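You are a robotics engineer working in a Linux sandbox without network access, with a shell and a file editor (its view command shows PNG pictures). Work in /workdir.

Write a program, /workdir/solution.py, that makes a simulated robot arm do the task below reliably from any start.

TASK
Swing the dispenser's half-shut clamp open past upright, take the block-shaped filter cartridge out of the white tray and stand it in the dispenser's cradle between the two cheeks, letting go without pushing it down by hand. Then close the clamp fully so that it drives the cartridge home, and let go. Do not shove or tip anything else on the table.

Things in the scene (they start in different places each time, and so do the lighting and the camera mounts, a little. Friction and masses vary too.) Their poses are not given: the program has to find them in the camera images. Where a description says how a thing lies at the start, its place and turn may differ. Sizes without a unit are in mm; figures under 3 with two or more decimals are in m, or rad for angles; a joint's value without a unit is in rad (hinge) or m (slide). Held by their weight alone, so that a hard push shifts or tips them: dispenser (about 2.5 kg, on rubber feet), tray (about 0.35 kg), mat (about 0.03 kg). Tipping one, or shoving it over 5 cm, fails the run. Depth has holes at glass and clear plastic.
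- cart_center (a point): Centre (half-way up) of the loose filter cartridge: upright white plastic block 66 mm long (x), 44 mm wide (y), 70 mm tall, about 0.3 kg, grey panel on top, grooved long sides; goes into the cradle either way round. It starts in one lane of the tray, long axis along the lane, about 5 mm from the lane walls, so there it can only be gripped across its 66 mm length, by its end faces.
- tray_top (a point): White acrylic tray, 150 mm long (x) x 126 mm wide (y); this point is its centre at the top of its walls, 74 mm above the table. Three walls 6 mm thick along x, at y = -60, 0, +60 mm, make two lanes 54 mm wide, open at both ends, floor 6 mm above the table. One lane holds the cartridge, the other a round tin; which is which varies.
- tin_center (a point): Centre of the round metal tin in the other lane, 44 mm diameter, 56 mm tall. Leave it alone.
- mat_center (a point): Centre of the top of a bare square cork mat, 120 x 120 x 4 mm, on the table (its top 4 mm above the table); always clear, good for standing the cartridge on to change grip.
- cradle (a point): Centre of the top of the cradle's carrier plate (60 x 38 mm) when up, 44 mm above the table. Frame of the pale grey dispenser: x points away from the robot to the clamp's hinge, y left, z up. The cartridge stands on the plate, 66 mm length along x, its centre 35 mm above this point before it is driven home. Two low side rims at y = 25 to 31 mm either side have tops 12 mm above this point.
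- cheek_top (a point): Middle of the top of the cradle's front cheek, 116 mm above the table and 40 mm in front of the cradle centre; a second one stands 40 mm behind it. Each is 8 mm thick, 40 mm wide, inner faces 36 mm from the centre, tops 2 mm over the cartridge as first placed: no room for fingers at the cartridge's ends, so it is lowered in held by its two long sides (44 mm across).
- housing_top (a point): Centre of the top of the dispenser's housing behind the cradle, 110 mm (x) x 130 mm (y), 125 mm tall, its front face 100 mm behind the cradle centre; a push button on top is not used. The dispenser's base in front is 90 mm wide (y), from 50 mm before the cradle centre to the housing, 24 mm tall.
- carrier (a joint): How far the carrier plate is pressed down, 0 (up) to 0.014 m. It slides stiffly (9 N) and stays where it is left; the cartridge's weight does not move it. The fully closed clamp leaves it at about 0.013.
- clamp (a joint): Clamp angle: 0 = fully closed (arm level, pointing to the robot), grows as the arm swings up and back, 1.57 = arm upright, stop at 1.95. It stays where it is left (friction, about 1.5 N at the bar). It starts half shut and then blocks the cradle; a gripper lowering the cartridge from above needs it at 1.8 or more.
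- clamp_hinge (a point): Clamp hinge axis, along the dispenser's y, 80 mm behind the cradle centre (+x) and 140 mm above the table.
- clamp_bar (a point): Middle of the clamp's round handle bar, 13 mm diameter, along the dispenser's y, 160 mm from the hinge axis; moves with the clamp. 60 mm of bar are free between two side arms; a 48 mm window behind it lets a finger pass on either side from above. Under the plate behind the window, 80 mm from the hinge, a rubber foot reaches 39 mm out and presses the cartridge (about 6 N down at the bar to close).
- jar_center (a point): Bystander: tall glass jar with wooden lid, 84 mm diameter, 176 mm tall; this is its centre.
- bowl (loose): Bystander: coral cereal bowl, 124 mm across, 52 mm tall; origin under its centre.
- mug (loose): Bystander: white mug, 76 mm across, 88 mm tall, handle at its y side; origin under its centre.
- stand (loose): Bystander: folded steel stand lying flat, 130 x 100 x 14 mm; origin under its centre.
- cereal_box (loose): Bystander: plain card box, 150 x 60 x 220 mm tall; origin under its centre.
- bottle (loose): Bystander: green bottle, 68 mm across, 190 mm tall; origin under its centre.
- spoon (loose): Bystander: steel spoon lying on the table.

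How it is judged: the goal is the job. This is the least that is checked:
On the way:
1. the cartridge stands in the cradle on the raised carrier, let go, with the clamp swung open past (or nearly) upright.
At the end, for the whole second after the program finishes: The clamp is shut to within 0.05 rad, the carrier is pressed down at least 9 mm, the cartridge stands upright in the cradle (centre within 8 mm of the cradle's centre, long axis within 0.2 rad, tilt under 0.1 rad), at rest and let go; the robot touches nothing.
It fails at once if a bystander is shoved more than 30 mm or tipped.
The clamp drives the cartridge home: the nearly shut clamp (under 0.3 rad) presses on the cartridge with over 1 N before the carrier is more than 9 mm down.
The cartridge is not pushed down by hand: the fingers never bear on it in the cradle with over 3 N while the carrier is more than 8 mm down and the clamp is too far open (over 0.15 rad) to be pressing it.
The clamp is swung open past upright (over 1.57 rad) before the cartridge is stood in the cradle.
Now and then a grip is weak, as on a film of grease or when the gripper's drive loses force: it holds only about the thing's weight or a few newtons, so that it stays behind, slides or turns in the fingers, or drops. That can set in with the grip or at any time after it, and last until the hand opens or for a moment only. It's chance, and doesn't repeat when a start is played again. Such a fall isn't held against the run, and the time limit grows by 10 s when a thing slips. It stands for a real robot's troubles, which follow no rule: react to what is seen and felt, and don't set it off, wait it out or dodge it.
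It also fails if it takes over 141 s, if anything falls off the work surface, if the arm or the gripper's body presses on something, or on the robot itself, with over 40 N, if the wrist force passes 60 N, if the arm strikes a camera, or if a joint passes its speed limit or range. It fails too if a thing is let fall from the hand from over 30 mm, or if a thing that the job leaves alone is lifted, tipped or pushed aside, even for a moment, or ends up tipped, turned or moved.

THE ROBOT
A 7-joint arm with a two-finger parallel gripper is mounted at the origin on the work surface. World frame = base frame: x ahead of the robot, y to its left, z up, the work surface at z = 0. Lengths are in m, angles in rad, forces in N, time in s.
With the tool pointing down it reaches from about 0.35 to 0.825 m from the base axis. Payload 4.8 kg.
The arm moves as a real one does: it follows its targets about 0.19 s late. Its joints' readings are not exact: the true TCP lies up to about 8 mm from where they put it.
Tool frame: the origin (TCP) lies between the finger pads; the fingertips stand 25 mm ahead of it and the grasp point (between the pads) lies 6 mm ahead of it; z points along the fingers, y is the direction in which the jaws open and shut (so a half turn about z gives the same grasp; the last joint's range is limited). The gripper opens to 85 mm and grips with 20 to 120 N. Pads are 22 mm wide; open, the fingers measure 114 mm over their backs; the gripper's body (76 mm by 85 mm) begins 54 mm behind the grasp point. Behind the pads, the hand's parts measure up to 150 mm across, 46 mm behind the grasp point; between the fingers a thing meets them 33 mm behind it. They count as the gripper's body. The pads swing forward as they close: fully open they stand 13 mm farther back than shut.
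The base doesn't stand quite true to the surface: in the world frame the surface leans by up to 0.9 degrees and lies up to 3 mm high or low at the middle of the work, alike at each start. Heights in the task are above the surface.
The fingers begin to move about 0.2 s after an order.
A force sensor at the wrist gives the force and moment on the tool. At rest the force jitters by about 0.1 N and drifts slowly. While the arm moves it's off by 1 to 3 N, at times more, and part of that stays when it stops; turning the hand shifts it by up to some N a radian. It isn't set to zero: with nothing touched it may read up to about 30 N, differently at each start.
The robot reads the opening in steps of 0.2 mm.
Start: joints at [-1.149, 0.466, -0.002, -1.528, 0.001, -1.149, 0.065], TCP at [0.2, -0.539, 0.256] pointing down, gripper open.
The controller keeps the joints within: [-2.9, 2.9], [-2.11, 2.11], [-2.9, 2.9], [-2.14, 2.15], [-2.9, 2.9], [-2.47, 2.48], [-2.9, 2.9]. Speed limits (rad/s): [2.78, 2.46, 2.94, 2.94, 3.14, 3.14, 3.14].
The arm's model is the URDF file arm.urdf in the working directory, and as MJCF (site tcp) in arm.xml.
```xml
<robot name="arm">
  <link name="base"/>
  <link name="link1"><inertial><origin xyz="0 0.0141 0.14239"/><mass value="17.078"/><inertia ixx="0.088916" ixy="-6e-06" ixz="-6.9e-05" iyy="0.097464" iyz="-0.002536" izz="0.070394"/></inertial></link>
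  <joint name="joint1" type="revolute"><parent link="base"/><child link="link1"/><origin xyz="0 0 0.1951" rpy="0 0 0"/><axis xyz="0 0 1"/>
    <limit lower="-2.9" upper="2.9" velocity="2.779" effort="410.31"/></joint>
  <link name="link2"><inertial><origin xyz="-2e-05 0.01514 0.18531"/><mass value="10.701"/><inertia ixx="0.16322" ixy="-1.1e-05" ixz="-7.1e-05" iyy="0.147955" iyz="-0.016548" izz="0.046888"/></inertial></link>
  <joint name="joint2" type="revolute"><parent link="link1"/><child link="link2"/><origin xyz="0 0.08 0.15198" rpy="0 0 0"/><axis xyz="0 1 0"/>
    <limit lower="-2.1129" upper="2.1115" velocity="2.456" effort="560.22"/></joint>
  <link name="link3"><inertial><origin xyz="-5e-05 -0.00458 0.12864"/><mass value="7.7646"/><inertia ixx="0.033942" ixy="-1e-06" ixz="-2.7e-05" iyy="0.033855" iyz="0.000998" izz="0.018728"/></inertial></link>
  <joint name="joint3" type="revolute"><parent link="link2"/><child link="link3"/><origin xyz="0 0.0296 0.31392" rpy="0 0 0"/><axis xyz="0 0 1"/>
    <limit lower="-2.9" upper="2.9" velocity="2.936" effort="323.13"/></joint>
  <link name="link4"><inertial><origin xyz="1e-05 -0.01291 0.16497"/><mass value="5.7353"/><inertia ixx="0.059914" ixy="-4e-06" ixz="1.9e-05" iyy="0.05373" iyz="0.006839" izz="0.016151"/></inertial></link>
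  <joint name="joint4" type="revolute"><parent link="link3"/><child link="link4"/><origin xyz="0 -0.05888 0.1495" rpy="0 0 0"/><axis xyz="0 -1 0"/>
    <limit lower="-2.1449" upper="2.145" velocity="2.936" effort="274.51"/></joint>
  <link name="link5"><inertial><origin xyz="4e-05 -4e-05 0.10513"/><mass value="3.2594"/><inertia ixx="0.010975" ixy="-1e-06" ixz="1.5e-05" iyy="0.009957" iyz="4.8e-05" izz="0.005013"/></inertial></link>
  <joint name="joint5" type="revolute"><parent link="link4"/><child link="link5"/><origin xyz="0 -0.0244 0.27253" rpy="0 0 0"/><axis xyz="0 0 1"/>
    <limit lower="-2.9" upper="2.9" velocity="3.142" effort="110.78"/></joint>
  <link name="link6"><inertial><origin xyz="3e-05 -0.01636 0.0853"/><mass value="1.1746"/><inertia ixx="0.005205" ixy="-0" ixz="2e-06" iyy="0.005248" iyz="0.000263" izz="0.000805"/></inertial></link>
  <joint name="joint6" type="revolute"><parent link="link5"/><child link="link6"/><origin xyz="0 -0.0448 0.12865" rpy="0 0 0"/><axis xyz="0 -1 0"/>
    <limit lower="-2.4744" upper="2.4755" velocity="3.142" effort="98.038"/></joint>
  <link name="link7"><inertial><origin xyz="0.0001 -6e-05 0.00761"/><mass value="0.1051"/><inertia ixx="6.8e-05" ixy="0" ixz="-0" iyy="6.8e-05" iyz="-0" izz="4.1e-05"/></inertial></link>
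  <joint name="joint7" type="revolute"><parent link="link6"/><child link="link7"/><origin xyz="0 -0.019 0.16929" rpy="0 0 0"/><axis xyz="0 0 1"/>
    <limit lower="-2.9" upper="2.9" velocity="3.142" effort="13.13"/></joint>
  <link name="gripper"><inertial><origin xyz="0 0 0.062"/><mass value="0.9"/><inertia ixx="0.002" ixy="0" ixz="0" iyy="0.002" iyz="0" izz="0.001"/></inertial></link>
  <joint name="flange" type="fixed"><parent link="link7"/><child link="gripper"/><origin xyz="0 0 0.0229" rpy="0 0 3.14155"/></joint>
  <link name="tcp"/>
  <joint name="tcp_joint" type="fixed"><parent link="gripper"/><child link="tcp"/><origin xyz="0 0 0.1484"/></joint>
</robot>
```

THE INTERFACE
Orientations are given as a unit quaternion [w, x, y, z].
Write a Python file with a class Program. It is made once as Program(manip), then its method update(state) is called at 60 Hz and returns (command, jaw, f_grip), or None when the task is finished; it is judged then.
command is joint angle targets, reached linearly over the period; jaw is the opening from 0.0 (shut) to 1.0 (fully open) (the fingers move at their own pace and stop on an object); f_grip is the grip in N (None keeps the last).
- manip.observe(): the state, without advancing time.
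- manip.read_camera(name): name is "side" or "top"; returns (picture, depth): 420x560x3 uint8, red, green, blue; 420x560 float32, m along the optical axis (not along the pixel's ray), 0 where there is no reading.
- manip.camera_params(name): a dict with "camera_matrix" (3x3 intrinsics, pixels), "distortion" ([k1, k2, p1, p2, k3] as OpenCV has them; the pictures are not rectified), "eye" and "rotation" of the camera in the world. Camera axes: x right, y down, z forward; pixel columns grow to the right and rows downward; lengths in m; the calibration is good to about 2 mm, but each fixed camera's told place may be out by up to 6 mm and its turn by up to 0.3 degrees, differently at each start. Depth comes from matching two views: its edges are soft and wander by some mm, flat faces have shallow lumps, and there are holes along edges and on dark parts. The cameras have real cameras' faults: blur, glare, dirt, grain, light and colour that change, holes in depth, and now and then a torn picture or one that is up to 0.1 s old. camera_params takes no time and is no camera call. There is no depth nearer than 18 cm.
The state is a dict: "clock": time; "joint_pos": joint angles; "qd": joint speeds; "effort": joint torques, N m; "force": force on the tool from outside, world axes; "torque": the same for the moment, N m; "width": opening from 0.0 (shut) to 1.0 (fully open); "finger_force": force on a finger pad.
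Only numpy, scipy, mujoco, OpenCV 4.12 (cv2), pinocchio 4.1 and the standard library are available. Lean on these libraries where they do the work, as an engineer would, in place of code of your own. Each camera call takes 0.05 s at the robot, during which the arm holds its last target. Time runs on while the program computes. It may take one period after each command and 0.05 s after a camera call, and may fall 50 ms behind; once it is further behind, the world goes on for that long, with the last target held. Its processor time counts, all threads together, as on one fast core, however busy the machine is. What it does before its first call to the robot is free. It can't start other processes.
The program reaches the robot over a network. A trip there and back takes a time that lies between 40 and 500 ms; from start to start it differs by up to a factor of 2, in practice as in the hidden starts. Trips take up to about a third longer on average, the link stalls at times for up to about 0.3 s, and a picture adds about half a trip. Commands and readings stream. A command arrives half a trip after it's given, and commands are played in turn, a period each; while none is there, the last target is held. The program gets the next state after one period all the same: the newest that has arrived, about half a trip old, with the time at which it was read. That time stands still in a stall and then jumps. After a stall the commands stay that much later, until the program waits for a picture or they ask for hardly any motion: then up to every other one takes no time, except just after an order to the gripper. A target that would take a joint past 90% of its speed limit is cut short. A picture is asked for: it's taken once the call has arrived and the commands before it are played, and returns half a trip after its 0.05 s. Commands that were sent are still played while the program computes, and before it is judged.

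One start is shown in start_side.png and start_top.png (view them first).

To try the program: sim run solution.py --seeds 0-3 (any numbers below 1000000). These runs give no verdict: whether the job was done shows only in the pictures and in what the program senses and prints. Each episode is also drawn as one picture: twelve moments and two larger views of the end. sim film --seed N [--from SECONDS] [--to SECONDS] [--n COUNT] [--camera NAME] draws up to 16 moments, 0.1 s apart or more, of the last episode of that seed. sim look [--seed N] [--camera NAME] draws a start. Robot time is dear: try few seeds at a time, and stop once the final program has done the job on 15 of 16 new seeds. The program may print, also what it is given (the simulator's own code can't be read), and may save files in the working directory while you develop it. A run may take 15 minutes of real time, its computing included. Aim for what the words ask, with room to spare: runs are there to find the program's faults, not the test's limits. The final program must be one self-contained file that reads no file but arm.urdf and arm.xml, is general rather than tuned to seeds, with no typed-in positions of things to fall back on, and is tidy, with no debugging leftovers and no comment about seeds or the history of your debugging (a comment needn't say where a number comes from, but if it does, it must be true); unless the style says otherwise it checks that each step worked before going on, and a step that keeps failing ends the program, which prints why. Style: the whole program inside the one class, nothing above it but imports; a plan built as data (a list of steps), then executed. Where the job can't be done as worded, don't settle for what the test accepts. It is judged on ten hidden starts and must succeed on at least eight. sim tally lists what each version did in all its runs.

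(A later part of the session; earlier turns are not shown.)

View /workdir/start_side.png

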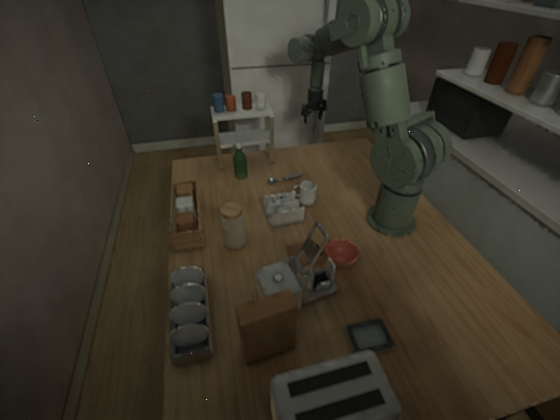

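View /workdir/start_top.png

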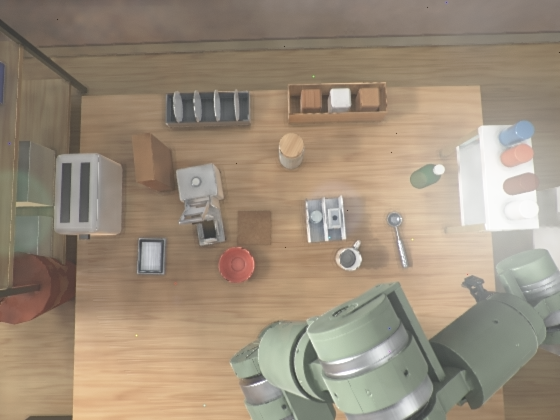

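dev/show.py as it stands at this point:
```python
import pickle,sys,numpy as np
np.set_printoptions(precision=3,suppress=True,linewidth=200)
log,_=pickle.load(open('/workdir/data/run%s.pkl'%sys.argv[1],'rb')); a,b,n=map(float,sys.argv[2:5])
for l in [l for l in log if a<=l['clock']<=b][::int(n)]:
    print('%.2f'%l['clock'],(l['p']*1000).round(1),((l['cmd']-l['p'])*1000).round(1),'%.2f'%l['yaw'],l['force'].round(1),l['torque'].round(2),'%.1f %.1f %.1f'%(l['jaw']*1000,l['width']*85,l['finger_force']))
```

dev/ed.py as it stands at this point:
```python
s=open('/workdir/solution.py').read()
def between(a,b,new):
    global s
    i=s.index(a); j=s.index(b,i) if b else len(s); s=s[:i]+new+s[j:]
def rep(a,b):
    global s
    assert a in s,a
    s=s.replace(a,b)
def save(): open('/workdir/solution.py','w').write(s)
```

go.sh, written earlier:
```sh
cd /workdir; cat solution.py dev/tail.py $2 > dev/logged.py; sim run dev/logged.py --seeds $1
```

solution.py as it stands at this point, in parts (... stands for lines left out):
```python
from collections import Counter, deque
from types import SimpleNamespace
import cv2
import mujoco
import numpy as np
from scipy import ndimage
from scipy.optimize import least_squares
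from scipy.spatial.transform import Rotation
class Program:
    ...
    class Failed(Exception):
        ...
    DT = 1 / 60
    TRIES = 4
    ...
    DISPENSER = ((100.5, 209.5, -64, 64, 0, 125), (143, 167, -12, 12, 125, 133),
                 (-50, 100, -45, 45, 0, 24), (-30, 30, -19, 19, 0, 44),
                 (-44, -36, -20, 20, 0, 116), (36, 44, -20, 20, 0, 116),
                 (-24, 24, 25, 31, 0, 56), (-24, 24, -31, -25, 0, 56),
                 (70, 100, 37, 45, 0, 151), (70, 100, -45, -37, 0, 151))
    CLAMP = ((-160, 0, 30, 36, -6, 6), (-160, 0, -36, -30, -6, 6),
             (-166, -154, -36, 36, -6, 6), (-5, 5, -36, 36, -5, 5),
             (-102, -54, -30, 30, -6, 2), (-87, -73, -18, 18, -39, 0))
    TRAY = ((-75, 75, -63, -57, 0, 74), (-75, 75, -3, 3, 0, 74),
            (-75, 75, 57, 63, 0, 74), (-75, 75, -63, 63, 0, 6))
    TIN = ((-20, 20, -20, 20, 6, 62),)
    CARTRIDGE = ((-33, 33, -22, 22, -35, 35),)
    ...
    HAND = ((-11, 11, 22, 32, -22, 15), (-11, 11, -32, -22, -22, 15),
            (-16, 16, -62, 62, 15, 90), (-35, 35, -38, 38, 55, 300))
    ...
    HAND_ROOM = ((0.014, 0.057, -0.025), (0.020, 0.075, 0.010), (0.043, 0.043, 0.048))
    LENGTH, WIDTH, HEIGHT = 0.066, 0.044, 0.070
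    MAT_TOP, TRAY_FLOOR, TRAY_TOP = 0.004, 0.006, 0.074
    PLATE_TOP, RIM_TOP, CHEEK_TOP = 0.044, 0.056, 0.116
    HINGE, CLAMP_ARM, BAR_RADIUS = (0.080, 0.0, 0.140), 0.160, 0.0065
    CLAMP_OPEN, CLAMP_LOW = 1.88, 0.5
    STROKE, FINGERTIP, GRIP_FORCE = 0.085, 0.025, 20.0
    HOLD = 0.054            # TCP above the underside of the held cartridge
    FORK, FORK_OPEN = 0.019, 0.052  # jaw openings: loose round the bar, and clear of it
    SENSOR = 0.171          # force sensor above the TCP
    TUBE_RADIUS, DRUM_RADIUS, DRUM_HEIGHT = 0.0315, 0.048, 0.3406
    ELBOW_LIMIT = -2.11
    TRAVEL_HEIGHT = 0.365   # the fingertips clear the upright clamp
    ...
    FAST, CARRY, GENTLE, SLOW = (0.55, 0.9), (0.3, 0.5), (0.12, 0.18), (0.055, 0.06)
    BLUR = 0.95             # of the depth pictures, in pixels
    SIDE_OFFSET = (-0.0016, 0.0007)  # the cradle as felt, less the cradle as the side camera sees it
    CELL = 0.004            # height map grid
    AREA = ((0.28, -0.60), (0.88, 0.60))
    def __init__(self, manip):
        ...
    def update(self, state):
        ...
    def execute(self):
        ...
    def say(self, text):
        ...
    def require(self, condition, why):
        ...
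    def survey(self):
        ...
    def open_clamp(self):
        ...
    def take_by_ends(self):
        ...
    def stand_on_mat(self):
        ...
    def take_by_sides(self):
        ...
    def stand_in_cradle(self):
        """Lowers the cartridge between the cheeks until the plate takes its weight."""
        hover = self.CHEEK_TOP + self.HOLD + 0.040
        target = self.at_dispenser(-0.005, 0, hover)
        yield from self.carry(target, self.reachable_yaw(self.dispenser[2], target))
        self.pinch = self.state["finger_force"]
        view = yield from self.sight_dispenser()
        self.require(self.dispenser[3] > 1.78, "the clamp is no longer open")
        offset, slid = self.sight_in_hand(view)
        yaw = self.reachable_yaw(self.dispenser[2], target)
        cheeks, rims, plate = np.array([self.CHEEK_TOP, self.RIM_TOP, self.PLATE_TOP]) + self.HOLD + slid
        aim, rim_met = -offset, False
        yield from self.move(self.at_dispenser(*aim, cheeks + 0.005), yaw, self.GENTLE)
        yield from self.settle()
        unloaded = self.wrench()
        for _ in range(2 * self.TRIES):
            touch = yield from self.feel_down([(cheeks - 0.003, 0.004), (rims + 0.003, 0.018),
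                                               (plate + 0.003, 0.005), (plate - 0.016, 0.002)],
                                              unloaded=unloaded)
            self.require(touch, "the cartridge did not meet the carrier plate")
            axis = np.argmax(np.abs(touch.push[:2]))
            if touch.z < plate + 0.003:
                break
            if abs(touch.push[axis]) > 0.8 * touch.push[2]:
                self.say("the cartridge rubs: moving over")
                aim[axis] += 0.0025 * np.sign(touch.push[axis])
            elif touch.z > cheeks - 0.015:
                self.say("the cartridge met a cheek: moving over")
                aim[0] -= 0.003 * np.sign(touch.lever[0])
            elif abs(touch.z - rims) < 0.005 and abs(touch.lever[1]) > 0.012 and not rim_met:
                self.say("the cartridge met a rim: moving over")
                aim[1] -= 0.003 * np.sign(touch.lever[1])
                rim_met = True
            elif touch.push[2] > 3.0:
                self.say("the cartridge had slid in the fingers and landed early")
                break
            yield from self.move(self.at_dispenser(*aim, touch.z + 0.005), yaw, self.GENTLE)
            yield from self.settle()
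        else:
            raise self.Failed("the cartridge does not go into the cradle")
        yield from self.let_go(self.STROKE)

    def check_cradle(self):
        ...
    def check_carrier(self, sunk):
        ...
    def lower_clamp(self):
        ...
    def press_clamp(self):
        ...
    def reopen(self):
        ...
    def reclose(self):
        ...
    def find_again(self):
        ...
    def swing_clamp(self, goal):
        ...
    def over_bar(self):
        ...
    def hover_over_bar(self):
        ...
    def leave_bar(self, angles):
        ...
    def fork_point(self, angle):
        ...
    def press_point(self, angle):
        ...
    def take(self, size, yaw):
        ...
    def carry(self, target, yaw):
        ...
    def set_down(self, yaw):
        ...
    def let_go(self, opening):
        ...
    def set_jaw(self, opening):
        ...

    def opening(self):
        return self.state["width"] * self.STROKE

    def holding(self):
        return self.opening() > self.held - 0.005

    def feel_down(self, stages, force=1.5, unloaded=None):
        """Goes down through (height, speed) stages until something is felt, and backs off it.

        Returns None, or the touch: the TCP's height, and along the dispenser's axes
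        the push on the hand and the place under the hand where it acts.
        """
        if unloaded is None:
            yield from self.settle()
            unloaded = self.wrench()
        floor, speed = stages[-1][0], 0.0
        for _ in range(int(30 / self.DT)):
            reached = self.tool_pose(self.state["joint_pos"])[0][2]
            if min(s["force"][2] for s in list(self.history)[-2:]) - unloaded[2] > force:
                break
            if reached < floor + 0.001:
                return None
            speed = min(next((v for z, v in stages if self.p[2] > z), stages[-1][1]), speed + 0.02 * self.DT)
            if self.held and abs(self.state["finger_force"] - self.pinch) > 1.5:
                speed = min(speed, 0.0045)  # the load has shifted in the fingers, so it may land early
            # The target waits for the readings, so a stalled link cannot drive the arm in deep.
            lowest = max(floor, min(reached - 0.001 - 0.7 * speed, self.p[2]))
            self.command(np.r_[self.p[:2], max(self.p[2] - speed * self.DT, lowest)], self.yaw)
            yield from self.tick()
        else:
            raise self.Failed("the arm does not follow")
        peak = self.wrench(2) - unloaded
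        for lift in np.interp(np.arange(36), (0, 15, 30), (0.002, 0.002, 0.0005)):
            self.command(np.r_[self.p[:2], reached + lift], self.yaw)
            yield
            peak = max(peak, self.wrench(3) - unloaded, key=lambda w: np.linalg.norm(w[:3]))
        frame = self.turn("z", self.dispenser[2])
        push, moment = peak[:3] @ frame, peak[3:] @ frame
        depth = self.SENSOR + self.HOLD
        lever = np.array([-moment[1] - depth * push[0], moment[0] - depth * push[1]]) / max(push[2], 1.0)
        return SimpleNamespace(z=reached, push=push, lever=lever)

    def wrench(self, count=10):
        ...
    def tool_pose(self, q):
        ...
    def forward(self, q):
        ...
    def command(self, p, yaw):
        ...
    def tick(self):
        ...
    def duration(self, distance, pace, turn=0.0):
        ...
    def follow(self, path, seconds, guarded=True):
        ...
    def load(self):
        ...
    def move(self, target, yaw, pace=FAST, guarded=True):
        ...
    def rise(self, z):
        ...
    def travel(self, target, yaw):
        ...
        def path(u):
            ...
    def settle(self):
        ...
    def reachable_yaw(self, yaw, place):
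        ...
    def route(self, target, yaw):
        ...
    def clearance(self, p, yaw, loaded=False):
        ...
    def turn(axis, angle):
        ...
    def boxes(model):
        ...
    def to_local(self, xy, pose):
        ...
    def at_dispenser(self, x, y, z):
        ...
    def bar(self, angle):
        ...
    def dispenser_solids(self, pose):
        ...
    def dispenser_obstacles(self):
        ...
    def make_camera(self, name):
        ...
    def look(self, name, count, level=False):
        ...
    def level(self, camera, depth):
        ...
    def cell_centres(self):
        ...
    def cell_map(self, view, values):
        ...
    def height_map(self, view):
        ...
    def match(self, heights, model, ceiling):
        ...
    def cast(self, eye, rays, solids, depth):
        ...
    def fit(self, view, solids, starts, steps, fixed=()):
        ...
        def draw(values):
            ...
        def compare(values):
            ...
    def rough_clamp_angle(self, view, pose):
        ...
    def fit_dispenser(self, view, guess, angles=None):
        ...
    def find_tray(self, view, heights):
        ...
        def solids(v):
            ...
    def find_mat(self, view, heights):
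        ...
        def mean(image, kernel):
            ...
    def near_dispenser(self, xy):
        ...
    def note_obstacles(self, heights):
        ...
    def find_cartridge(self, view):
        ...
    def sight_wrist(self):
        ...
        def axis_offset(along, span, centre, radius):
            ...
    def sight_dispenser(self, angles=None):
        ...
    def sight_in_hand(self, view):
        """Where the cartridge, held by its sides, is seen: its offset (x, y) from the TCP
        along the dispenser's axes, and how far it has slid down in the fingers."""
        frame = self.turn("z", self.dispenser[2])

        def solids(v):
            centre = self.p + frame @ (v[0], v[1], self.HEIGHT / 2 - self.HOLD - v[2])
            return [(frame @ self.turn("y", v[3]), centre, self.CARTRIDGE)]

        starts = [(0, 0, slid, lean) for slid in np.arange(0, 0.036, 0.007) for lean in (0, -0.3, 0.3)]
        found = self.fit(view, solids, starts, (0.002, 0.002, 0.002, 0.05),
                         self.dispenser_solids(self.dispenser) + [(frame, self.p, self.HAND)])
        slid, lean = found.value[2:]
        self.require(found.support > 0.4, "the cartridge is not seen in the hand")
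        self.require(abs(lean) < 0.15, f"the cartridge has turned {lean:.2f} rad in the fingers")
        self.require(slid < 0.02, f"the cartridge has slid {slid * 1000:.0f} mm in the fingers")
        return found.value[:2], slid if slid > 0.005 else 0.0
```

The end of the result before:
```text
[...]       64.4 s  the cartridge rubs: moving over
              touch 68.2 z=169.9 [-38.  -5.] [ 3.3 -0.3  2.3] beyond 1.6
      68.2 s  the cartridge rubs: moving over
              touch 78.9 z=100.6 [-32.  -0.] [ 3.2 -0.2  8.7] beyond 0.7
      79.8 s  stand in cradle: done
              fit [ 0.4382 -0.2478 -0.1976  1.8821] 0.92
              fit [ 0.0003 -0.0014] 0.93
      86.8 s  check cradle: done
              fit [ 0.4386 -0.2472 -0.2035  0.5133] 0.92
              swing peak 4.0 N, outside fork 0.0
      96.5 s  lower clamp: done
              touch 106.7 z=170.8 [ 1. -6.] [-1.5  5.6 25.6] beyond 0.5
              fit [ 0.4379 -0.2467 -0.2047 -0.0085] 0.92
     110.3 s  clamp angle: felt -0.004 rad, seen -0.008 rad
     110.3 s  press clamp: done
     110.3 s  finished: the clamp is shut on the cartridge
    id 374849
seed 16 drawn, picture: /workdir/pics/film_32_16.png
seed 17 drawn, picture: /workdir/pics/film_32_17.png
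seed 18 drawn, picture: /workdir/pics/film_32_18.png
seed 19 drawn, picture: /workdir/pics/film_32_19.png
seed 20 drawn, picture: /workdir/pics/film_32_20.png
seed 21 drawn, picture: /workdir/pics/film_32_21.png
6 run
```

```bash
cd /workdir; python dev/show.py 374849 56.5 71 10 | cut -c1-120
```

```text
56.51 [ 430.9 -245.8  175.2] [-0.1  0.  -0.5] -0.21 [-7.1  6.5 -3.9] [-0.16 -0.15  0.02] 0.0 43.6 21.5
56.67 [ 430.9 -245.7  175.2] [-0.1  0.  -1.1] -0.21 [-7.   6.5 -4.1] [-0.17 -0.17  0.03] 0.0 43.6 21.5
56.84 [ 430.8 -245.7  175.2] [-0.1  0.  -1.8] -0.21 [-7.   6.4 -3.9] [-0.16 -0.17  0.02] 0.0 43.6 21.5
57.01 [ 430.9 -245.8  175.2] [-0.1  0.  -2.4] -0.21 [-6.9  6.5 -4. ] [-0.16 -0.17  0.01] 0.0 43.6 21.5
57.17 [ 430.9 -245.8  174.8] [-0.2  0.1 -2.7] -0.21 [-7.   6.5 -3.9] [-0.15 -0.16  0.03] 0.0 43.6 21.5
57.34 [ 430.8 -245.7  173.7] [-0.  -0.  -2.3] -0.21 [-6.8  6.3 -3.8] [-0.16 -0.16  0.01] 0.0 43.6 21.5
57.51 [ 430.7 -245.7  172.9] [ 0.1 -0.  -2.1] -0.21 [-6.8  6.4 -3.7] [-0.15 -0.16  0.01] 0.0 43.6 21.5
57.67 [ 430.8 -245.7  172.4] [-0.  -0.  -2.3] -0.21 [-6.9  6.5 -3.8] [-0.19 -0.16  0.02] 0.0 43.6 21.5
57.84 [ 430.8 -245.7  171.8] [-0.   0.  -2.4] -0.21 [-6.6  6.6 -3.9] [-0.16 -0.15  0.01] 0.0 43.6 21.5
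58.01 [ 430.9 -245.8  171.2] [-0.1  0.   2.3] -0.21 [-7.   6.8  2. ] [-0.04  0.05  0.01] 0.0 43.6 22.0
58.17 [ 431.1 -245.8  170.5] [-0.3  0.1  2.9] -0.21 [-4.5  5.7 -2.2] [-0.26 -0.61 -0.  ] 0.0 43.6 21.6
58.33 [ 431.1 -245.8  169.9] [-0.3  0.1  2.6] -0.21 [-4.   5.8 -1.5] [-0.28 -0.75  0.01] 0.0 43.6 21.7
58.51 [ 431.  -245.8  169.7] [-0.3  0.1  2.2] -0.21 [-3.2  5.4 -1.4] [-0.34 -0.88  0.01] 0.0 43.6 21.7
58.67 [ 430.8 -245.7  169.8] [ 0.9 -0.2  3.5] -0.21 [ 2.2  2.5 -0.5] [-1.02 -2.1   0.06] 0.0 43.6 21.9
58.84 [ 430.8 -245.7  169.8] [ 2.7 -0.6  6.3] -0.21 [ 2.3  2.5 -0.5] [-1.02 -2.11  0.07] 0.0 43.6 21.9
59.01 [ 430.8 -245.7  169.8] [ 2.9 -0.7  6.7] -0.21 [ 2.2  2.6 -0.5] [-1.01 -2.11  0.07] 0.0 43.6 21.9
59.17 [ 430.8 -245.7  169.8] [ 2.9 -0.7  6.7] -0.21 [ 2.3  2.5 -0.5] [-1.02 -2.11  0.08] 0.0 43.6 21.9
59.33 [ 429.8 -245.3  170.1] [ 3.9 -1.1  6.4] -0.21 [ 2.9 -0.9 -0.7] [-1.82 -2.17  0.18] 0.0 43.6 22.0
59.51 [ 429.3 -245.   170.9] [ 4.4 -1.3  5.6] -0.21 [-1.5  3.  -7.4] [-1.01 -1.49  0.08] 0.0 43.6 21.5
59.67 [ 429.3 -245.   171. ] [ 4.4 -1.4  5.5] -0.21 [-1.5  3.4 -7.7] [-0.93 -1.55  0.07] 0.0 43.6 21.5
59.84 [ 429.3 -245.   171. ] [ 4.4 -1.4  5.5] -0.21 [-1.3  3.3 -8.1] [-0.91 -1.59  0.08] 0.0 43.6 21.5
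60.01 [ 429.3 -245.   171. ] [ 4.4 -1.4  5.5] -0.21 [-1.3  3.3 -8.3] [-0.93 -1.58  0.08] 0.0 43.6 21.5
60.17 [ 429.3 -245.   171. ] [ 4.4 -1.4  5.5] -0.21 [-1.4  3.3 -8.3] [-0.94 -1.57  0.07] 0.0 43.6 21.5
60.34 [ 429.3 -245.   171. ] [ 4.4 -1.4  5.5] -0.21 [-1.3  3.2 -8.3] [-0.94 -1.59  0.08] 0.0 43.6 21.5
60.51 [ 429.3 -245.   171. ] [ 4.4 -1.4  5.5] -0.21 [-1.3  3.4 -8.2] [-0.93 -1.59  0.07] 0.0 43.6 21.5
60.67 [ 429.3 -245.   171. ] [ 4.4 -1.4  5.4] -0.21 [-1.3  3.3 -8.4] [-0.94 -1.59  0.08] 0.0 43.6 21.5
60.83 [ 429.3 -245.   171. ] [ 4.4 -1.4  4.9] -0.21 [-1.3  3.3 -8.2] [-0.93 -1.59  0.07] 0.0 43.6 21.5
61.01 [ 429.3 -245.   171. ] [ 4.4 -1.4  4.2] -0.21 [-1.2  3.4 -8.4] [-0.94 -1.6   0.07] 0.0 43.6 21.5
61.17 [ 429.3 -245.   171. ] [ 4.4 -1.4  3.6] -0.21 [-1.3  3.4 -8.4] [-0.92 -1.58  0.08] 0.0 43.6 21.5
61.34 [ 429.3 -245.   171. ] [ 4.4 -1.4  2.9] -0.21 [-1.2  3.4 -8.3] [-0.92 -1.58  0.07] 0.0 43.6 21.5
61.51 [ 429.3 -245.   171. ] [ 4.4 -1.4  2.2] -0.21 [-1.3  3.3 -8.3] [-0.92 -1.58  0.07] 0.0 43.6 21.5
61.67 [ 429.3 -245.   171. ] [ 4.4 -1.4  1.6] -0.21 [-1.3  3.3 -8.3] [-0.93 -1.6   0.07] 0.0 43.6 21.5
61.84 [ 429.3 -245.   171. ] [ 4.4 -1.4  0.9] -0.21 [-1.3  3.4 -8.3] [-0.92 -1.59  0.07] 0.0 43.6 21.5
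62.01 [ 429.3 -245.   171. ] [ 4.4 -1.4  0.2] -0.21 [-1.3  3.3 -8.3] [-0.95 -1.58  0.07] 0.0 43.6 21.5
62.17 [ 429.3 -245.   171. ] [ 4.4 -1.4 -0.4] -0.21 [-1.3  3.4 -8.2] [-0.94 -1.57  0.07] 0.0 43.6 21.5
62.34 [ 429.5 -245.1  171. ] [ 4.2 -1.3 -1.1] -0.21 [-4.6  5.8 -5.6] [-0.35 -0.75  0.01] 0.0 43.6 21.7
62.51 [ 430.1 -245.4  170.7] [ 3.6 -1.  -1.4] -0.21 [-6.8  6.3 -3.9] [-0.16 -0.19  0.03] 0.0 43.6 21.8
62.67 [ 430.7 -245.7  169.6] [ 3.  -0.7 -1.1] -0.21 [-7.   6.5 -4.3] [-0.15 -0.15  0.01] 0.0 43.6 21.8
62.84 [ 432.7 -246.6  169.7] [ 1.   0.3 -1.8] -0.21 [-6.9  6.7 -3.9] [-0.19 -0.19  0.03] 0.0 43.6 21.8
63.01 [ 433.2 -246.9  169.5] [ 0.5  0.5 -2.2] -0.21 [-6.9  6.3 -4.1] [-0.18 -0.17  0.01] 0.0 43.6 21.8
63.17 [ 433.6 -247.   169.1] [ 0.1  0.7 -2.6] -0.21 [-6.9  6.2 -4.2] [-0.16 -0.19  0.01] 0.0 43.6 21.8
63.34 [ 433.9 -247.2  168.5] [-0.2  0.8 -3.4] -0.21 [-7.1  6.3 -4.1] [-0.16 -0.17  0.05] 0.0 43.6 21.8
63.50 [ 434.2 -247.3  168. ] [-0.5  1.  -4.7] -0.21 [-7.3  6.5 -3.8] [-0.15 -0.16  0.03] 0.0 43.6 21.8
63.67 [ 434.6 -247.5  167.5] [-0.9  1.2 -6.7] -0.21 [-7.2  6.4 -4. ] [-0.16 -0.19  0.03] 0.0 43.6 21.8
63.84 [ 435.  -247.3  166.8] [-1.3  0.9  2.3] -0.21 [-12.7   6.2   0. ] [-0.21  0.99 -0.02] 0.0 43.6 22.2
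64.01 [ 435.3 -247.3  165.7] [-1.6  0.9  3.4] -0.21 [-18.4   9.    4.9] [0.38 2.12 0.03] 0.0 43.6 22.7
64.17 [ 435.5 -247.4  164. ] [-1.8  1.   4.3] -0.21 [-20.7   9.3   7.2] [ 0.42  2.64 -0.  ] 0.0 43.6 23.0
64.34 [ 435.4 -247.3  162.8] [-1.7  0.9  4.8] -0.21 [-14.6   7.5   0.1] [ 0.02  1.42 -0.03] 0.0 43.6 22.3
64.51 [ 433.5 -246.3  164.2] [-0.2  0.1  4.2] -0.21 [-7.   6.2 -4. ] [-0.15 -0.17  0.01] 0.0 43.6 21.9
64.67 [ 433.4 -246.3  167. ] [-1.8  0.4  4.4] -0.21 [-7.1  6.4 -4. ] [-0.17 -0.16  0.  ] 0.0 43.6 21.9
64.84 [ 433.6 -246.4  167.7] [-2.3  0.6  4.4] -0.21 [-6.8  6.5 -3.8] [-0.14 -0.17  0.02] 0.0 43.6 21.9
65.01 [ 433.6 -246.4  167.7] [-2.3  0.6  4.3] -0.21 [-6.4  6.1 -4. ] [-0.2  -0.22  0.02] 0.0 43.6 21.9
65.17 [ 432.6 -245.9  169.5] [-1.4  0.1  2.6] -0.21 [-7.   6.5 -4. ] [-0.16 -0.16  0.03] 0.0 43.6 21.9
65.34 [ 432.9 -246.1  172.9] [-1.6  0.2 -0.8] -0.21 [-6.5  6.4 -3.9] [-0.16 -0.16  0.  ] 0.0 43.6 21.9
65.51 [ 432.9 -246.1  173.5] [-1.6  0.2 -1.5] -0.21 [-6.8  6.3 -3.8] [-0.14 -0.15  0.01] 0.0 43.6 21.9
65.67 [ 432.8 -246.   173.5] [-1.6  0.2 -1.5] -0.21 [-6.7  6.5 -4. ] [-0.15 -0.17  0.02] 0.0 43.6 21.9
65.83 [ 432.8 -246.   173.5] [-1.6  0.2 -1.5] -0.21 [-6.8  6.5 -3.9] [-0.17 -0.16  0.03] 0.0 43.6 21.9
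66.01 [ 432.8 -246.   173.5] [-1.6  0.2 -1.5] -0.21 [-6.7  6.6 -3.9] [-0.16 -0.15  0.02] 0.0 43.6 21.9
66.17 [ 432.8 -246.   173.5] [-1.6  0.2 -1.5] -0.21 [-6.7  6.7 -3.8] [-0.16 -0.16  0.01] 0.0 43.6 21.9
66.33 [ 432.  -245.6  173. ] [-0.7 -0.2 -1. ] -0.21 [-6.9  6.7 -4.2] [-0.16 -0.16  0.01] 0.0 43.6 21.9
66.51 [ 431.6 -245.5  172.8] [-0.4 -0.4 -0.8] -0.21 [-6.9  6.5 -3.9] [-0.16 -0.17  0.03] 0.0 43.6 21.9
66.67 [ 431.5 -245.4  172.3] [-0.2 -0.4 -0.7] -0.21 [-6.9  6.5 -3.9] [-0.16 -0.15  0.01] 0.0 43.6 21.9
66.84 [ 431.3 -245.3  171.8] [-0.1 -0.5 -0.9] -0.21 [-6.8  6.3 -4.2] [-0.18 -0.16  0.02] 0.0 43.6 21.9
67.01 [ 431.3 -245.3  171.8] [-0.1 -0.5 -1.6] -0.21 [-6.9  6.3 -4.2] [-0.16 -0.17  0.03] 0.0 43.6 21.9
67.17 [ 431.3 -245.3  171.8] [-0.1 -0.5 -2.2] -0.21 [-6.8  6.3 -4.1] [-0.15 -0.17  0.02] 0.0 43.6 21.9
67.34 [ 431.  -245.7  171.5] [ 0.3 -0.1 -2.6] -0.21 [-6.8  6.3 -3.9] [-0.16 -0.17  0.01] 0.0 43.6 21.9
67.51 [ 430.  -245.4  170.3] [ 1.3 -0.5 -2.1] -0.21 [-6.9  6.6 -4.2] [-0.16 -0.16 -0.01] 0.0 43.6 21.9
67.67 [ 430.1 -245.4  169.7] [ 1.2 -0.4  2.2] -0.21 [-6.8  6.4 -3.9] [-0.16 -0.14  0.01] 0.0 43.6 21.9
67.84 [ 431.  -245.8  169.4] [0.3 0.  2.5] -0.21 [-6.8  6.6 -3.8] [-0.15 -0.16  0.01] 0.0 43.6 21.9
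68.01 [ 430.8 -245.8  168.5] [ 0.4 -0.1  2.3] -0.21 [-6.8  6.6 -3.9] [-0.16 -0.17  0.  ] 0.0 43.6 21.9
68.17 [ 430.7 -245.7  168.4] [ 0.6 -0.1  2.1] -0.21 [-6.8  6.3 -3.8] [-0.14 -0.16  0.01] 0.0 43.6 21.9
68.33 [ 429.7 -245.2  168.4] [ 2.5 -0.8  3.8] -0.21 [-5.7  5.5 -4.3] [-0.37 -0.44  0.05] 0.0 43.6 21.8
68.51 [ 429.8 -245.3  168.7] [ 3.9 -1.1  6.1] -0.21 [-6.9  6.6 -4.3] [-0.15 -0.19  0.01] 0.0 43.6 21.8
68.67 [ 430.  -245.4  169.5] [ 3.7 -1.   5.5] -0.21 [-6.8  6.4 -3.9] [-0.17 -0.16  0.02] 0.0 43.6 21.8
68.84 [ 429.6 -245.2  170.1] [ 4.1 -1.2  4.8] -0.21 [-5.8  6.2 -5. ] [-0.2  -0.48  0.01] 0.0 43.6 21.7
69.01 [ 431.9 -246.3  173.2] [ 1.8 -0.1  1.7] -0.21 [-6.5  6.5 -4. ] [-0.17 -0.18  0.02] 0.0 43.6 21.8
69.17 [ 433.3 -247.   174.9] [0.4 0.6 0. ] -0.21 [-6.8  6.4 -3.9] [-0.16 -0.16  0.02] 0.0 43.6 21.8
69.34 [ 433.2 -246.9  174.9] [ 0.5  0.5 -0.2] -0.21 [-6.8  6.5 -4.2] [-0.16 -0.16  0.02] 0.0 43.6 21.8
69.51 [ 433.1 -246.9  174.9] [ 0.6  0.5 -0.8] -0.21 [-6.8  6.4 -4.2] [-0.17 -0.17  0.  ] 0.0 43.6 21.8
69.67 [ 433.1 -246.9  174.9] [ 0.6  0.5 -1.4] -0.21 [-6.8  6.5 -4.2] [-0.16 -0.18  0.02] 0.0 43.6 21.8
69.84 [ 433.1 -246.9  174.9] [ 0.6  0.5 -2.1] -0.21 [-6.8  6.5 -4.3] [-0.17 -0.18  0.02] 0.0 43.6 21.8
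70.00 [ 433.2 -246.8  174.9] [ 0.5  0.4 -2.8] -0.21 [-6.9  6.5 -4.2] [-0.17 -0.18  0.01] 0.0 43.6 21.8
70.17 [ 433.5 -246.3  174.9] [ 0.2 -0.1 -3.4] -0.21 [-6.7  6.3 -4.3] [-0.16 -0.16  0.02] 0.0 43.6 21.8
70.34 [ 433.5 -246.2  174.9] [ 0.2 -0.1 -3.8] -0.21 [-6.8  6.4 -4.3] [-0.18 -0.18  0.02] 0.0 43.6 21.8
70.51 [ 434.6 -246.7  174.8] [-0.9  0.4 -3.8] -0.21 [-6.8  6.4 -4. ] [-0.17 -0.18  0.02] 0.0 43.6 21.8
70.67 [ 435.  -246.9  173.4] [-1.3  0.5 -3. ] -0.21 [-6.8  6.5 -4. ] [-0.18 -0.17  0.  ] 0.0 43.6 21.8
70.84 [ 435.1 -247.   172. ] [-1.4  0.6 -2.3] -0.21 [-6.7  6.4 -3.9] [-0.15 -0.14  0.01] 0.0 43.6 21.8
71.00 [ 435.2 -247.   171.9] [-1.5  0.7 -2.8] -0.21 [-6.8  6.4 -3.8] [-0.14 -0.16  0.02] 0.0 43.6 21.8
```

```bash
cd /workdir/dev; python - <<'E'
from ed import *
between("    def feel_down(","        peak = self.wrench(2)",'''    def feel_down(self, stages, force=1.5, unloaded=None):
        """Goes down through (height, speed) stages until something is felt, and eases off it.
        A held cartridge that only rubs on something gives way sideways and goes on.

        Returns None, or the touch: the TCP's height, and along the dispenser's axes
        the push on the hand and the place under the hand where it acts.
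        """
        if unloaded is None:
            yield from self.settle()
            unloaded = self.wrench()
        floor, speed = stages[-1][0], 0.0
        for _ in range(int(30 / self.DT)):
            reached = self.tool_pose(self.state["joint_pos"])[0][2]
            push = (self.wrench(2) - unloaded)[:3]
            rub = np.linalg.norm(push[:2]) if self.held else 0.0
            if push[2] > force + min(0.7 * rub, 10.0):
                break
            if reached < floor + 0.001:
                return None
            speed = min(next((v for z, v in stages if self.p[2] > z), stages[-1][1]), speed + 0.02 * self.DT)
            if rub > 2.0 or (self.held and abs(self.state["finger_force"] - self.pinch) > 1.5):
                speed = min(speed, 0.0045)  # it rubs, or has shifted in the fingers and may land early
            aside = 0.002 * self.DT * push[:2] / rub if rub > 2.0 else 0.0
            # The target waits for the readings, so a stalled link cannot drive the arm in deep.
            lowest = max(floor, min(reached - 0.001 - 0.7 * speed, self.p[2]))
            self.command(np.r_[self.p[:2] + aside, max(self.p[2] - speed * self.DT, lowest)], self.yaw)
            yield from self.tick()
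        else:
            raise self.Failed("the arm does not follow")
''')
between("        aim, rim_met = -offset","        else:\n            raise self.Failed(\"the cartridge does not go",'''        yield from self.move(self.at_dispenser(*-offset, cheeks + 0.005), yaw, self.GENTLE)
        yield from self.settle()
        unloaded, rim_met = self.wrench(), False
        for _ in range(self.TRIES + 1):
            touch = yield from self.feel_down([(cheeks - 0.003, 0.004), (rims + 0.003, 0.018),
                                               (plate + 0.003, 0.005), (plate - 0.016, 0.002)],
                                              unloaded=unloaded)
            self.require(touch, "the cartridge did not meet the carrier plate")
            aim, axis = self.to_local(self.p[:2], self.dispenser), np.argmax(np.abs(touch.push[:2]))
            if touch.z < plate + 0.003:
                break
            if abs(touch.push[axis]) > touch.push[2]:
                self.say("the cartridge is wedged: moving over")
                aim[axis] += 0.002 * np.sign(touch.push[axis])
            elif touch.z > cheeks - 0.015:
                self.say("the cartridge met a cheek: moving over")
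                aim[0] -= 0.003 * np.sign(touch.lever[0])
            elif abs(touch.z - rims) < 0.005 and abs(touch.lever[1]) > 0.012 and not rim_met:
                self.say("the cartridge met a rim: moving over")
                aim[1] -= 0.003 * np.sign(touch.lever[1])
                rim_met = True
            elif touch.push[2] > 3.0:
                self.say("the cartridge had slid in the fingers and landed early")
                break
            else:
                continue
            # A shorter retreat would be lost in the joints' friction.
            yield from self.move(self.at_dispenser(*aim, touch.z + 0.011), yaw, self.GENTLE)
''')
between("        starts = [(0, 0, slid, lean)",None,'''        fixed = self.dispenser_solids(self.dispenser) + [(frame, self.p, self.HAND)]
        starts = [(0, 0, slid, lean) for slid in np.arange(0, 0.036, 0.007) for lean in (0, -0.3, 0.3)]
        found = self.fit(view, solids, starts, (0.002, 0.002, 0.002, 0.05), fixed)
        lean = found.value[3]
        self.require(found.support > 0.4, "the cartridge is not seen in the hand")
        self.require(abs(lean) < 0.17, f"the cartridge has turned {lean:.2f} rad in the fingers")
        # A lean this small is mostly noise, and would blur the offset.
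        x, y, slid = self.fit(view, lambda v: solids((*v, 0)), [found.value[:3]], (0.002,) * 3, fixed).value
        self.require(slid < 0.02, f"the cartridge has slid {slid * 1000:.0f} mm in the fingers")
        return np.array([x, y]), slid if slid > 0.005 else 0.0
''')
save()
E
cat > drop.py <<'E'

Logged=Program
class Program(Logged):
    """Development only: lets go on purpose, close above the support, to exercise the recoveries."""
    def tick(s):
        if not hasattr(s,'done'): s.done=set()
        z=s.p[2]
        if s.held==s.LENGTH and 'a' not in s.done and z>.066: s.done.add('a'); s.jaw=.074; s.n=0
        if s.held==s.WIDTH and 'b' not in s.done and z>.064 and s.id%2: s.done.add('b'); s.jaw=.052; s.n=0
        if s.held==s.WIDTH and 'b' not in s.done and z<.104 and s.near_dispenser(s.p[:2]): s.done.add('b'); s.jaw=.047; s.n=0
        if hasattr(s,'n'):
            s.n+=1
            if s.n==60 and s.held: s.jaw=0.
        yield from Logged.tick(s)
E
bash go.sh 21; bash go.sh 19 dev/drop.py;  bash go.sh 16 dev/drop.py
```

```text
seed 21: ran (99.02 s, 1.09 s of it while the program computed)
  peaks (forces smoothed over 0.04 s; joint_speed as a share of its limit): {'wrist_N': 26.28, 'joint_speed': 0.57}
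  printed:
              fit [ 0.4481 -0.2416 -0.2043  0.6171] 0.94
              fit [ 0.4383 -0.2463 -0.2027  0.6196] 0.93
              fit [0.4343 0.2135 0.0453 0.0067 0.03   0.0011] 0.93
       0.0 s  survey: done
              shift [-3.1365  1.5479 -3.0274]
              shift [-3.8371  1.2486 -3.3378]
              fit [ 0.4379 -0.2469 -0.2016  1.8941] 0.95
              swing peak 5.3 N, outside fork 0.0
      19.1 s  open clamp: done
              shift [-5.5802  2.4485 -1.4026]
      28.2 s  take by the ends: done
              touch 43.3 z=58.8 [-19.   0.] [-3.2 -0.9 19.2] beyond 0.0
      44.0 s  stand on mat: done
      49.2 s  take by the sides: done
              shift [-5.3124  4.0361 -1.2493]
              fit [ 0.4381 -0.2469 -0.2042  1.8808] 0.95
              fit [ 0.0055  0.0021 -0.0013  0.0226] 0.85
              fit [ 0.0052  0.0024 -0.0014] 0.84
              touch 66.0 z=99.8 [6. 2.] [-3.3  1.1  9.1] beyond 0.6
      66.9 s  stand in cradle: done
              shift [-3.3339  0.903  -2.9127]
              fit [ 0.4381 -0.247  -0.2025  1.8901] 0.93
              fit [-0.0026 -0.0009] 0.94
      74.0 s  check cradle: done
              shift [-0.5174  2.051  -3.0042]
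              fit [ 0.4381 -0.2471 -0.2007  0.4921] 0.93
              swing peak 3.2 N, outside fork 0.0
      83.7 s  lower clamp: done
              touch 93.7 z=171.1 [5. 3.] [-2.9 -0.7 24.5] beyond 0.6
              shift [-4.0129  2.0989 -3.5356]
              fit [ 0.4383 -0.2466 -0.203  -0.    ] 0.92
      97.3 s  clamp angle: felt -0.002 rad, seen -0.001 rad
      97.3 s  press clamp: done
      97.3 s  finished: the clamp is shut on the cartridge
    id 374849
seed 21 drawn, picture: /workdir/pics/film_33_21.png
1 run
seed 19: ran (133.26 s, 1.11 s of it while the program computed)
  peaks (forces smoothed over 0.04 s; joint_speed as a share of its limit): {'wrist_N': 27.54, 'joint_speed': 0.58}
  printed:
              fit [ 0.542   0.2392 -0.2272  1.3518] 0.94
              fit [ 0.5449  0.231  -0.2135  1.3445] 0.94
              fit [ 0.4099 -0.3141 -0.1665  0.0006 -0.0299  0.0134] 0.95
       0.0 s  survey: done
              shift [ 4.6812  1.6948 -0.3167]
              shift [3.6648 2.8513 0.7044]
              fit [ 0.5445  0.2309 -0.2134  1.8822] 0.95
              swing peak 2.8 N, outside fork 0.0
      16.9 s  open clamp: done
              shift [14.2384 -0.9242 -1.2695]
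      26.4 s  take by the ends: done
      28.7 s  stand on mat: the cartridge slipped out of the fingers
              fit [ 0.4032 -0.3421  0.0427  3.0363] 0.97
              shift [10.637  -1.2689 -0.0621]
      44.1 s  take by the ends: done
              touch 59.1 z=59.6 [ -9. -17.] [-4.2  2.6 18.4] beyond 0.1
      59.7 s  stand on mat: done
      64.8 s  take by the sides: done
      66.5 s  stand in cradle: the cartridge slipped out of the fingers
              fit [ 0.5636 -0.061   0.0391  3.0698] 0.94
              shift [ 9.2094  3.622  -0.5945]
      83.8 s  take by the sides: done
              shift [ 4.6417  2.5967 -0.3233]
              fit [ 0.5445  0.2304 -0.2099  1.8826] 0.96
              fit [0.0021 0.0015 0.0017 0.0235] 0.76
              fit [0.002  0.0016 0.0021] 0.77
              touch 101.5 z=98.4 [ 16. -12.] [-2.8 -1.4  8.7] beyond 0.3
     102.2 s  stand in cradle: done
              shift [3.6987 3.0539 1.0663]
              fit [ 0.5448  0.2303 -0.2082  1.8822] 0.92
              fit [0.0026 0.0004] 0.94
     108.6 s  check cradle: done
              shift [ 5.3597  2.3486 -0.876 ]
              fit [ 0.5448  0.2312 -0.2148  0.5569] 0.92
              swing peak 3.2 N, outside fork 0.0
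     117.8 s  lower clamp: done
              touch 127.8 z=171.2 [6. 7.] [-1.8 -3.2 19.1] beyond 0.5
              shift [ 3.9939  2.0192 -0.4413]
              fit [ 0.5449  0.231  -0.216   0.0134] 0.91
     131.5 s  clamp angle: felt -0.002 rad, seen 0.017 rad
     131.5 s  press clamp: done
     131.5 s  finished: the clamp is shut on the cartridge
    id 376673
seed 19 drawn, picture: /workdir/pics/film_34_19.png
1 run
seed 16: ran (125.19 s, 1.18 s of it while the program computed)
  peaks (forces smoothed over 0.04 s; joint_speed as a share of its limit): {'wrist_N': 43.42, 'joint_speed': 0.58}
  printed:
              fit [ 0.4981  0.2319 -0.0702  1.4986] 0.95
              fit [ 0.5079  0.2316 -0.0655  1.486 ] 0.96
              fit [ 0.5588 -0.3194 -0.0904  0.0085  0.031  -0.0014] 0.94
       0.0 s  survey: done
              shift [ 1.1056 -1.6066  0.3508]
              shift [ 1.5473 -1.3028  1.2153]
              fit [ 0.5074  0.2313 -0.0633  1.8962] 0.97
              swing peak 2.8 N, outside fork 0.0
      16.0 s  open clamp: done
              shift [ 6.4592 -2.7901  2.0897]
      24.4 s  take by the ends: done
      26.6 s  stand on mat: the cartridge slipped out of the fingers
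              fit [ 0.5731 -0.2879  0.0423 -0.1038] 0.98
              shift [ 6.597  -1.2447  1.8727]
      42.1 s  take by the ends: done
      43.9 s  stand on mat: the cartridge slipped out of the fingers
              fit [ 0.5813 -0.2899  0.0436  3.0691] 0.96
              shift [ 8.7808 -1.7045  0.9622]
      59.5 s  take by the ends: done
              touch 74.1 z=63.2 [-1. -8.] [-10.5   4.6  45.7] beyond 0.2
      74.7 s  stand on mat: done
      79.6 s  take by the sides: done
              shift [ 3.321  -2.4063  0.2557]
              fit [ 0.5079  0.2312 -0.0645  1.8918] 0.97
              fit [ 0.0012  0.0026 -0.0009  0.0046] 0.86
              fit [ 0.0011  0.0026 -0.0009] 0.86
              touch 94.2 z=103.9 [-18.   6.] [ 0.3 -0.1  3.7] beyond 1.5
      94.2 s  the cartridge had slid in the fingers and landed early
      94.9 s  stand in cradle: done
              shift [ 2.0419 -1.035   0.7766]
              fit [ 0.5077  0.2313 -0.0626  1.8954] 0.94
              fit [-0.002  -0.0029] 0.94
     101.1 s  check cradle: done
              shift [ 2.791  -3.0729 -1.6576]
              fit [ 0.5074  0.2315 -0.0628  0.5424] 0.92
              swing peak 3.1 N, outside fork 0.0
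     110.2 s  lower clamp: done
              touch 120.2 z=170.9 [6. 9.] [-4.9 -5.6 20. ] beyond 0.3
              shift [ 1.554  -2.8294 -0.9541]
              fit [ 0.5074  0.2313 -0.0622 -0.0091] 0.93
     123.5 s  clamp angle: felt -0.004 rad, seen -0.003 rad
     123.5 s  press clamp: done
     123.5 s  finished: the clamp is shut on the cartridge
    id 354042
seed 16 drawn, picture: /workdir/pics/film_35_16.png
1 run
```

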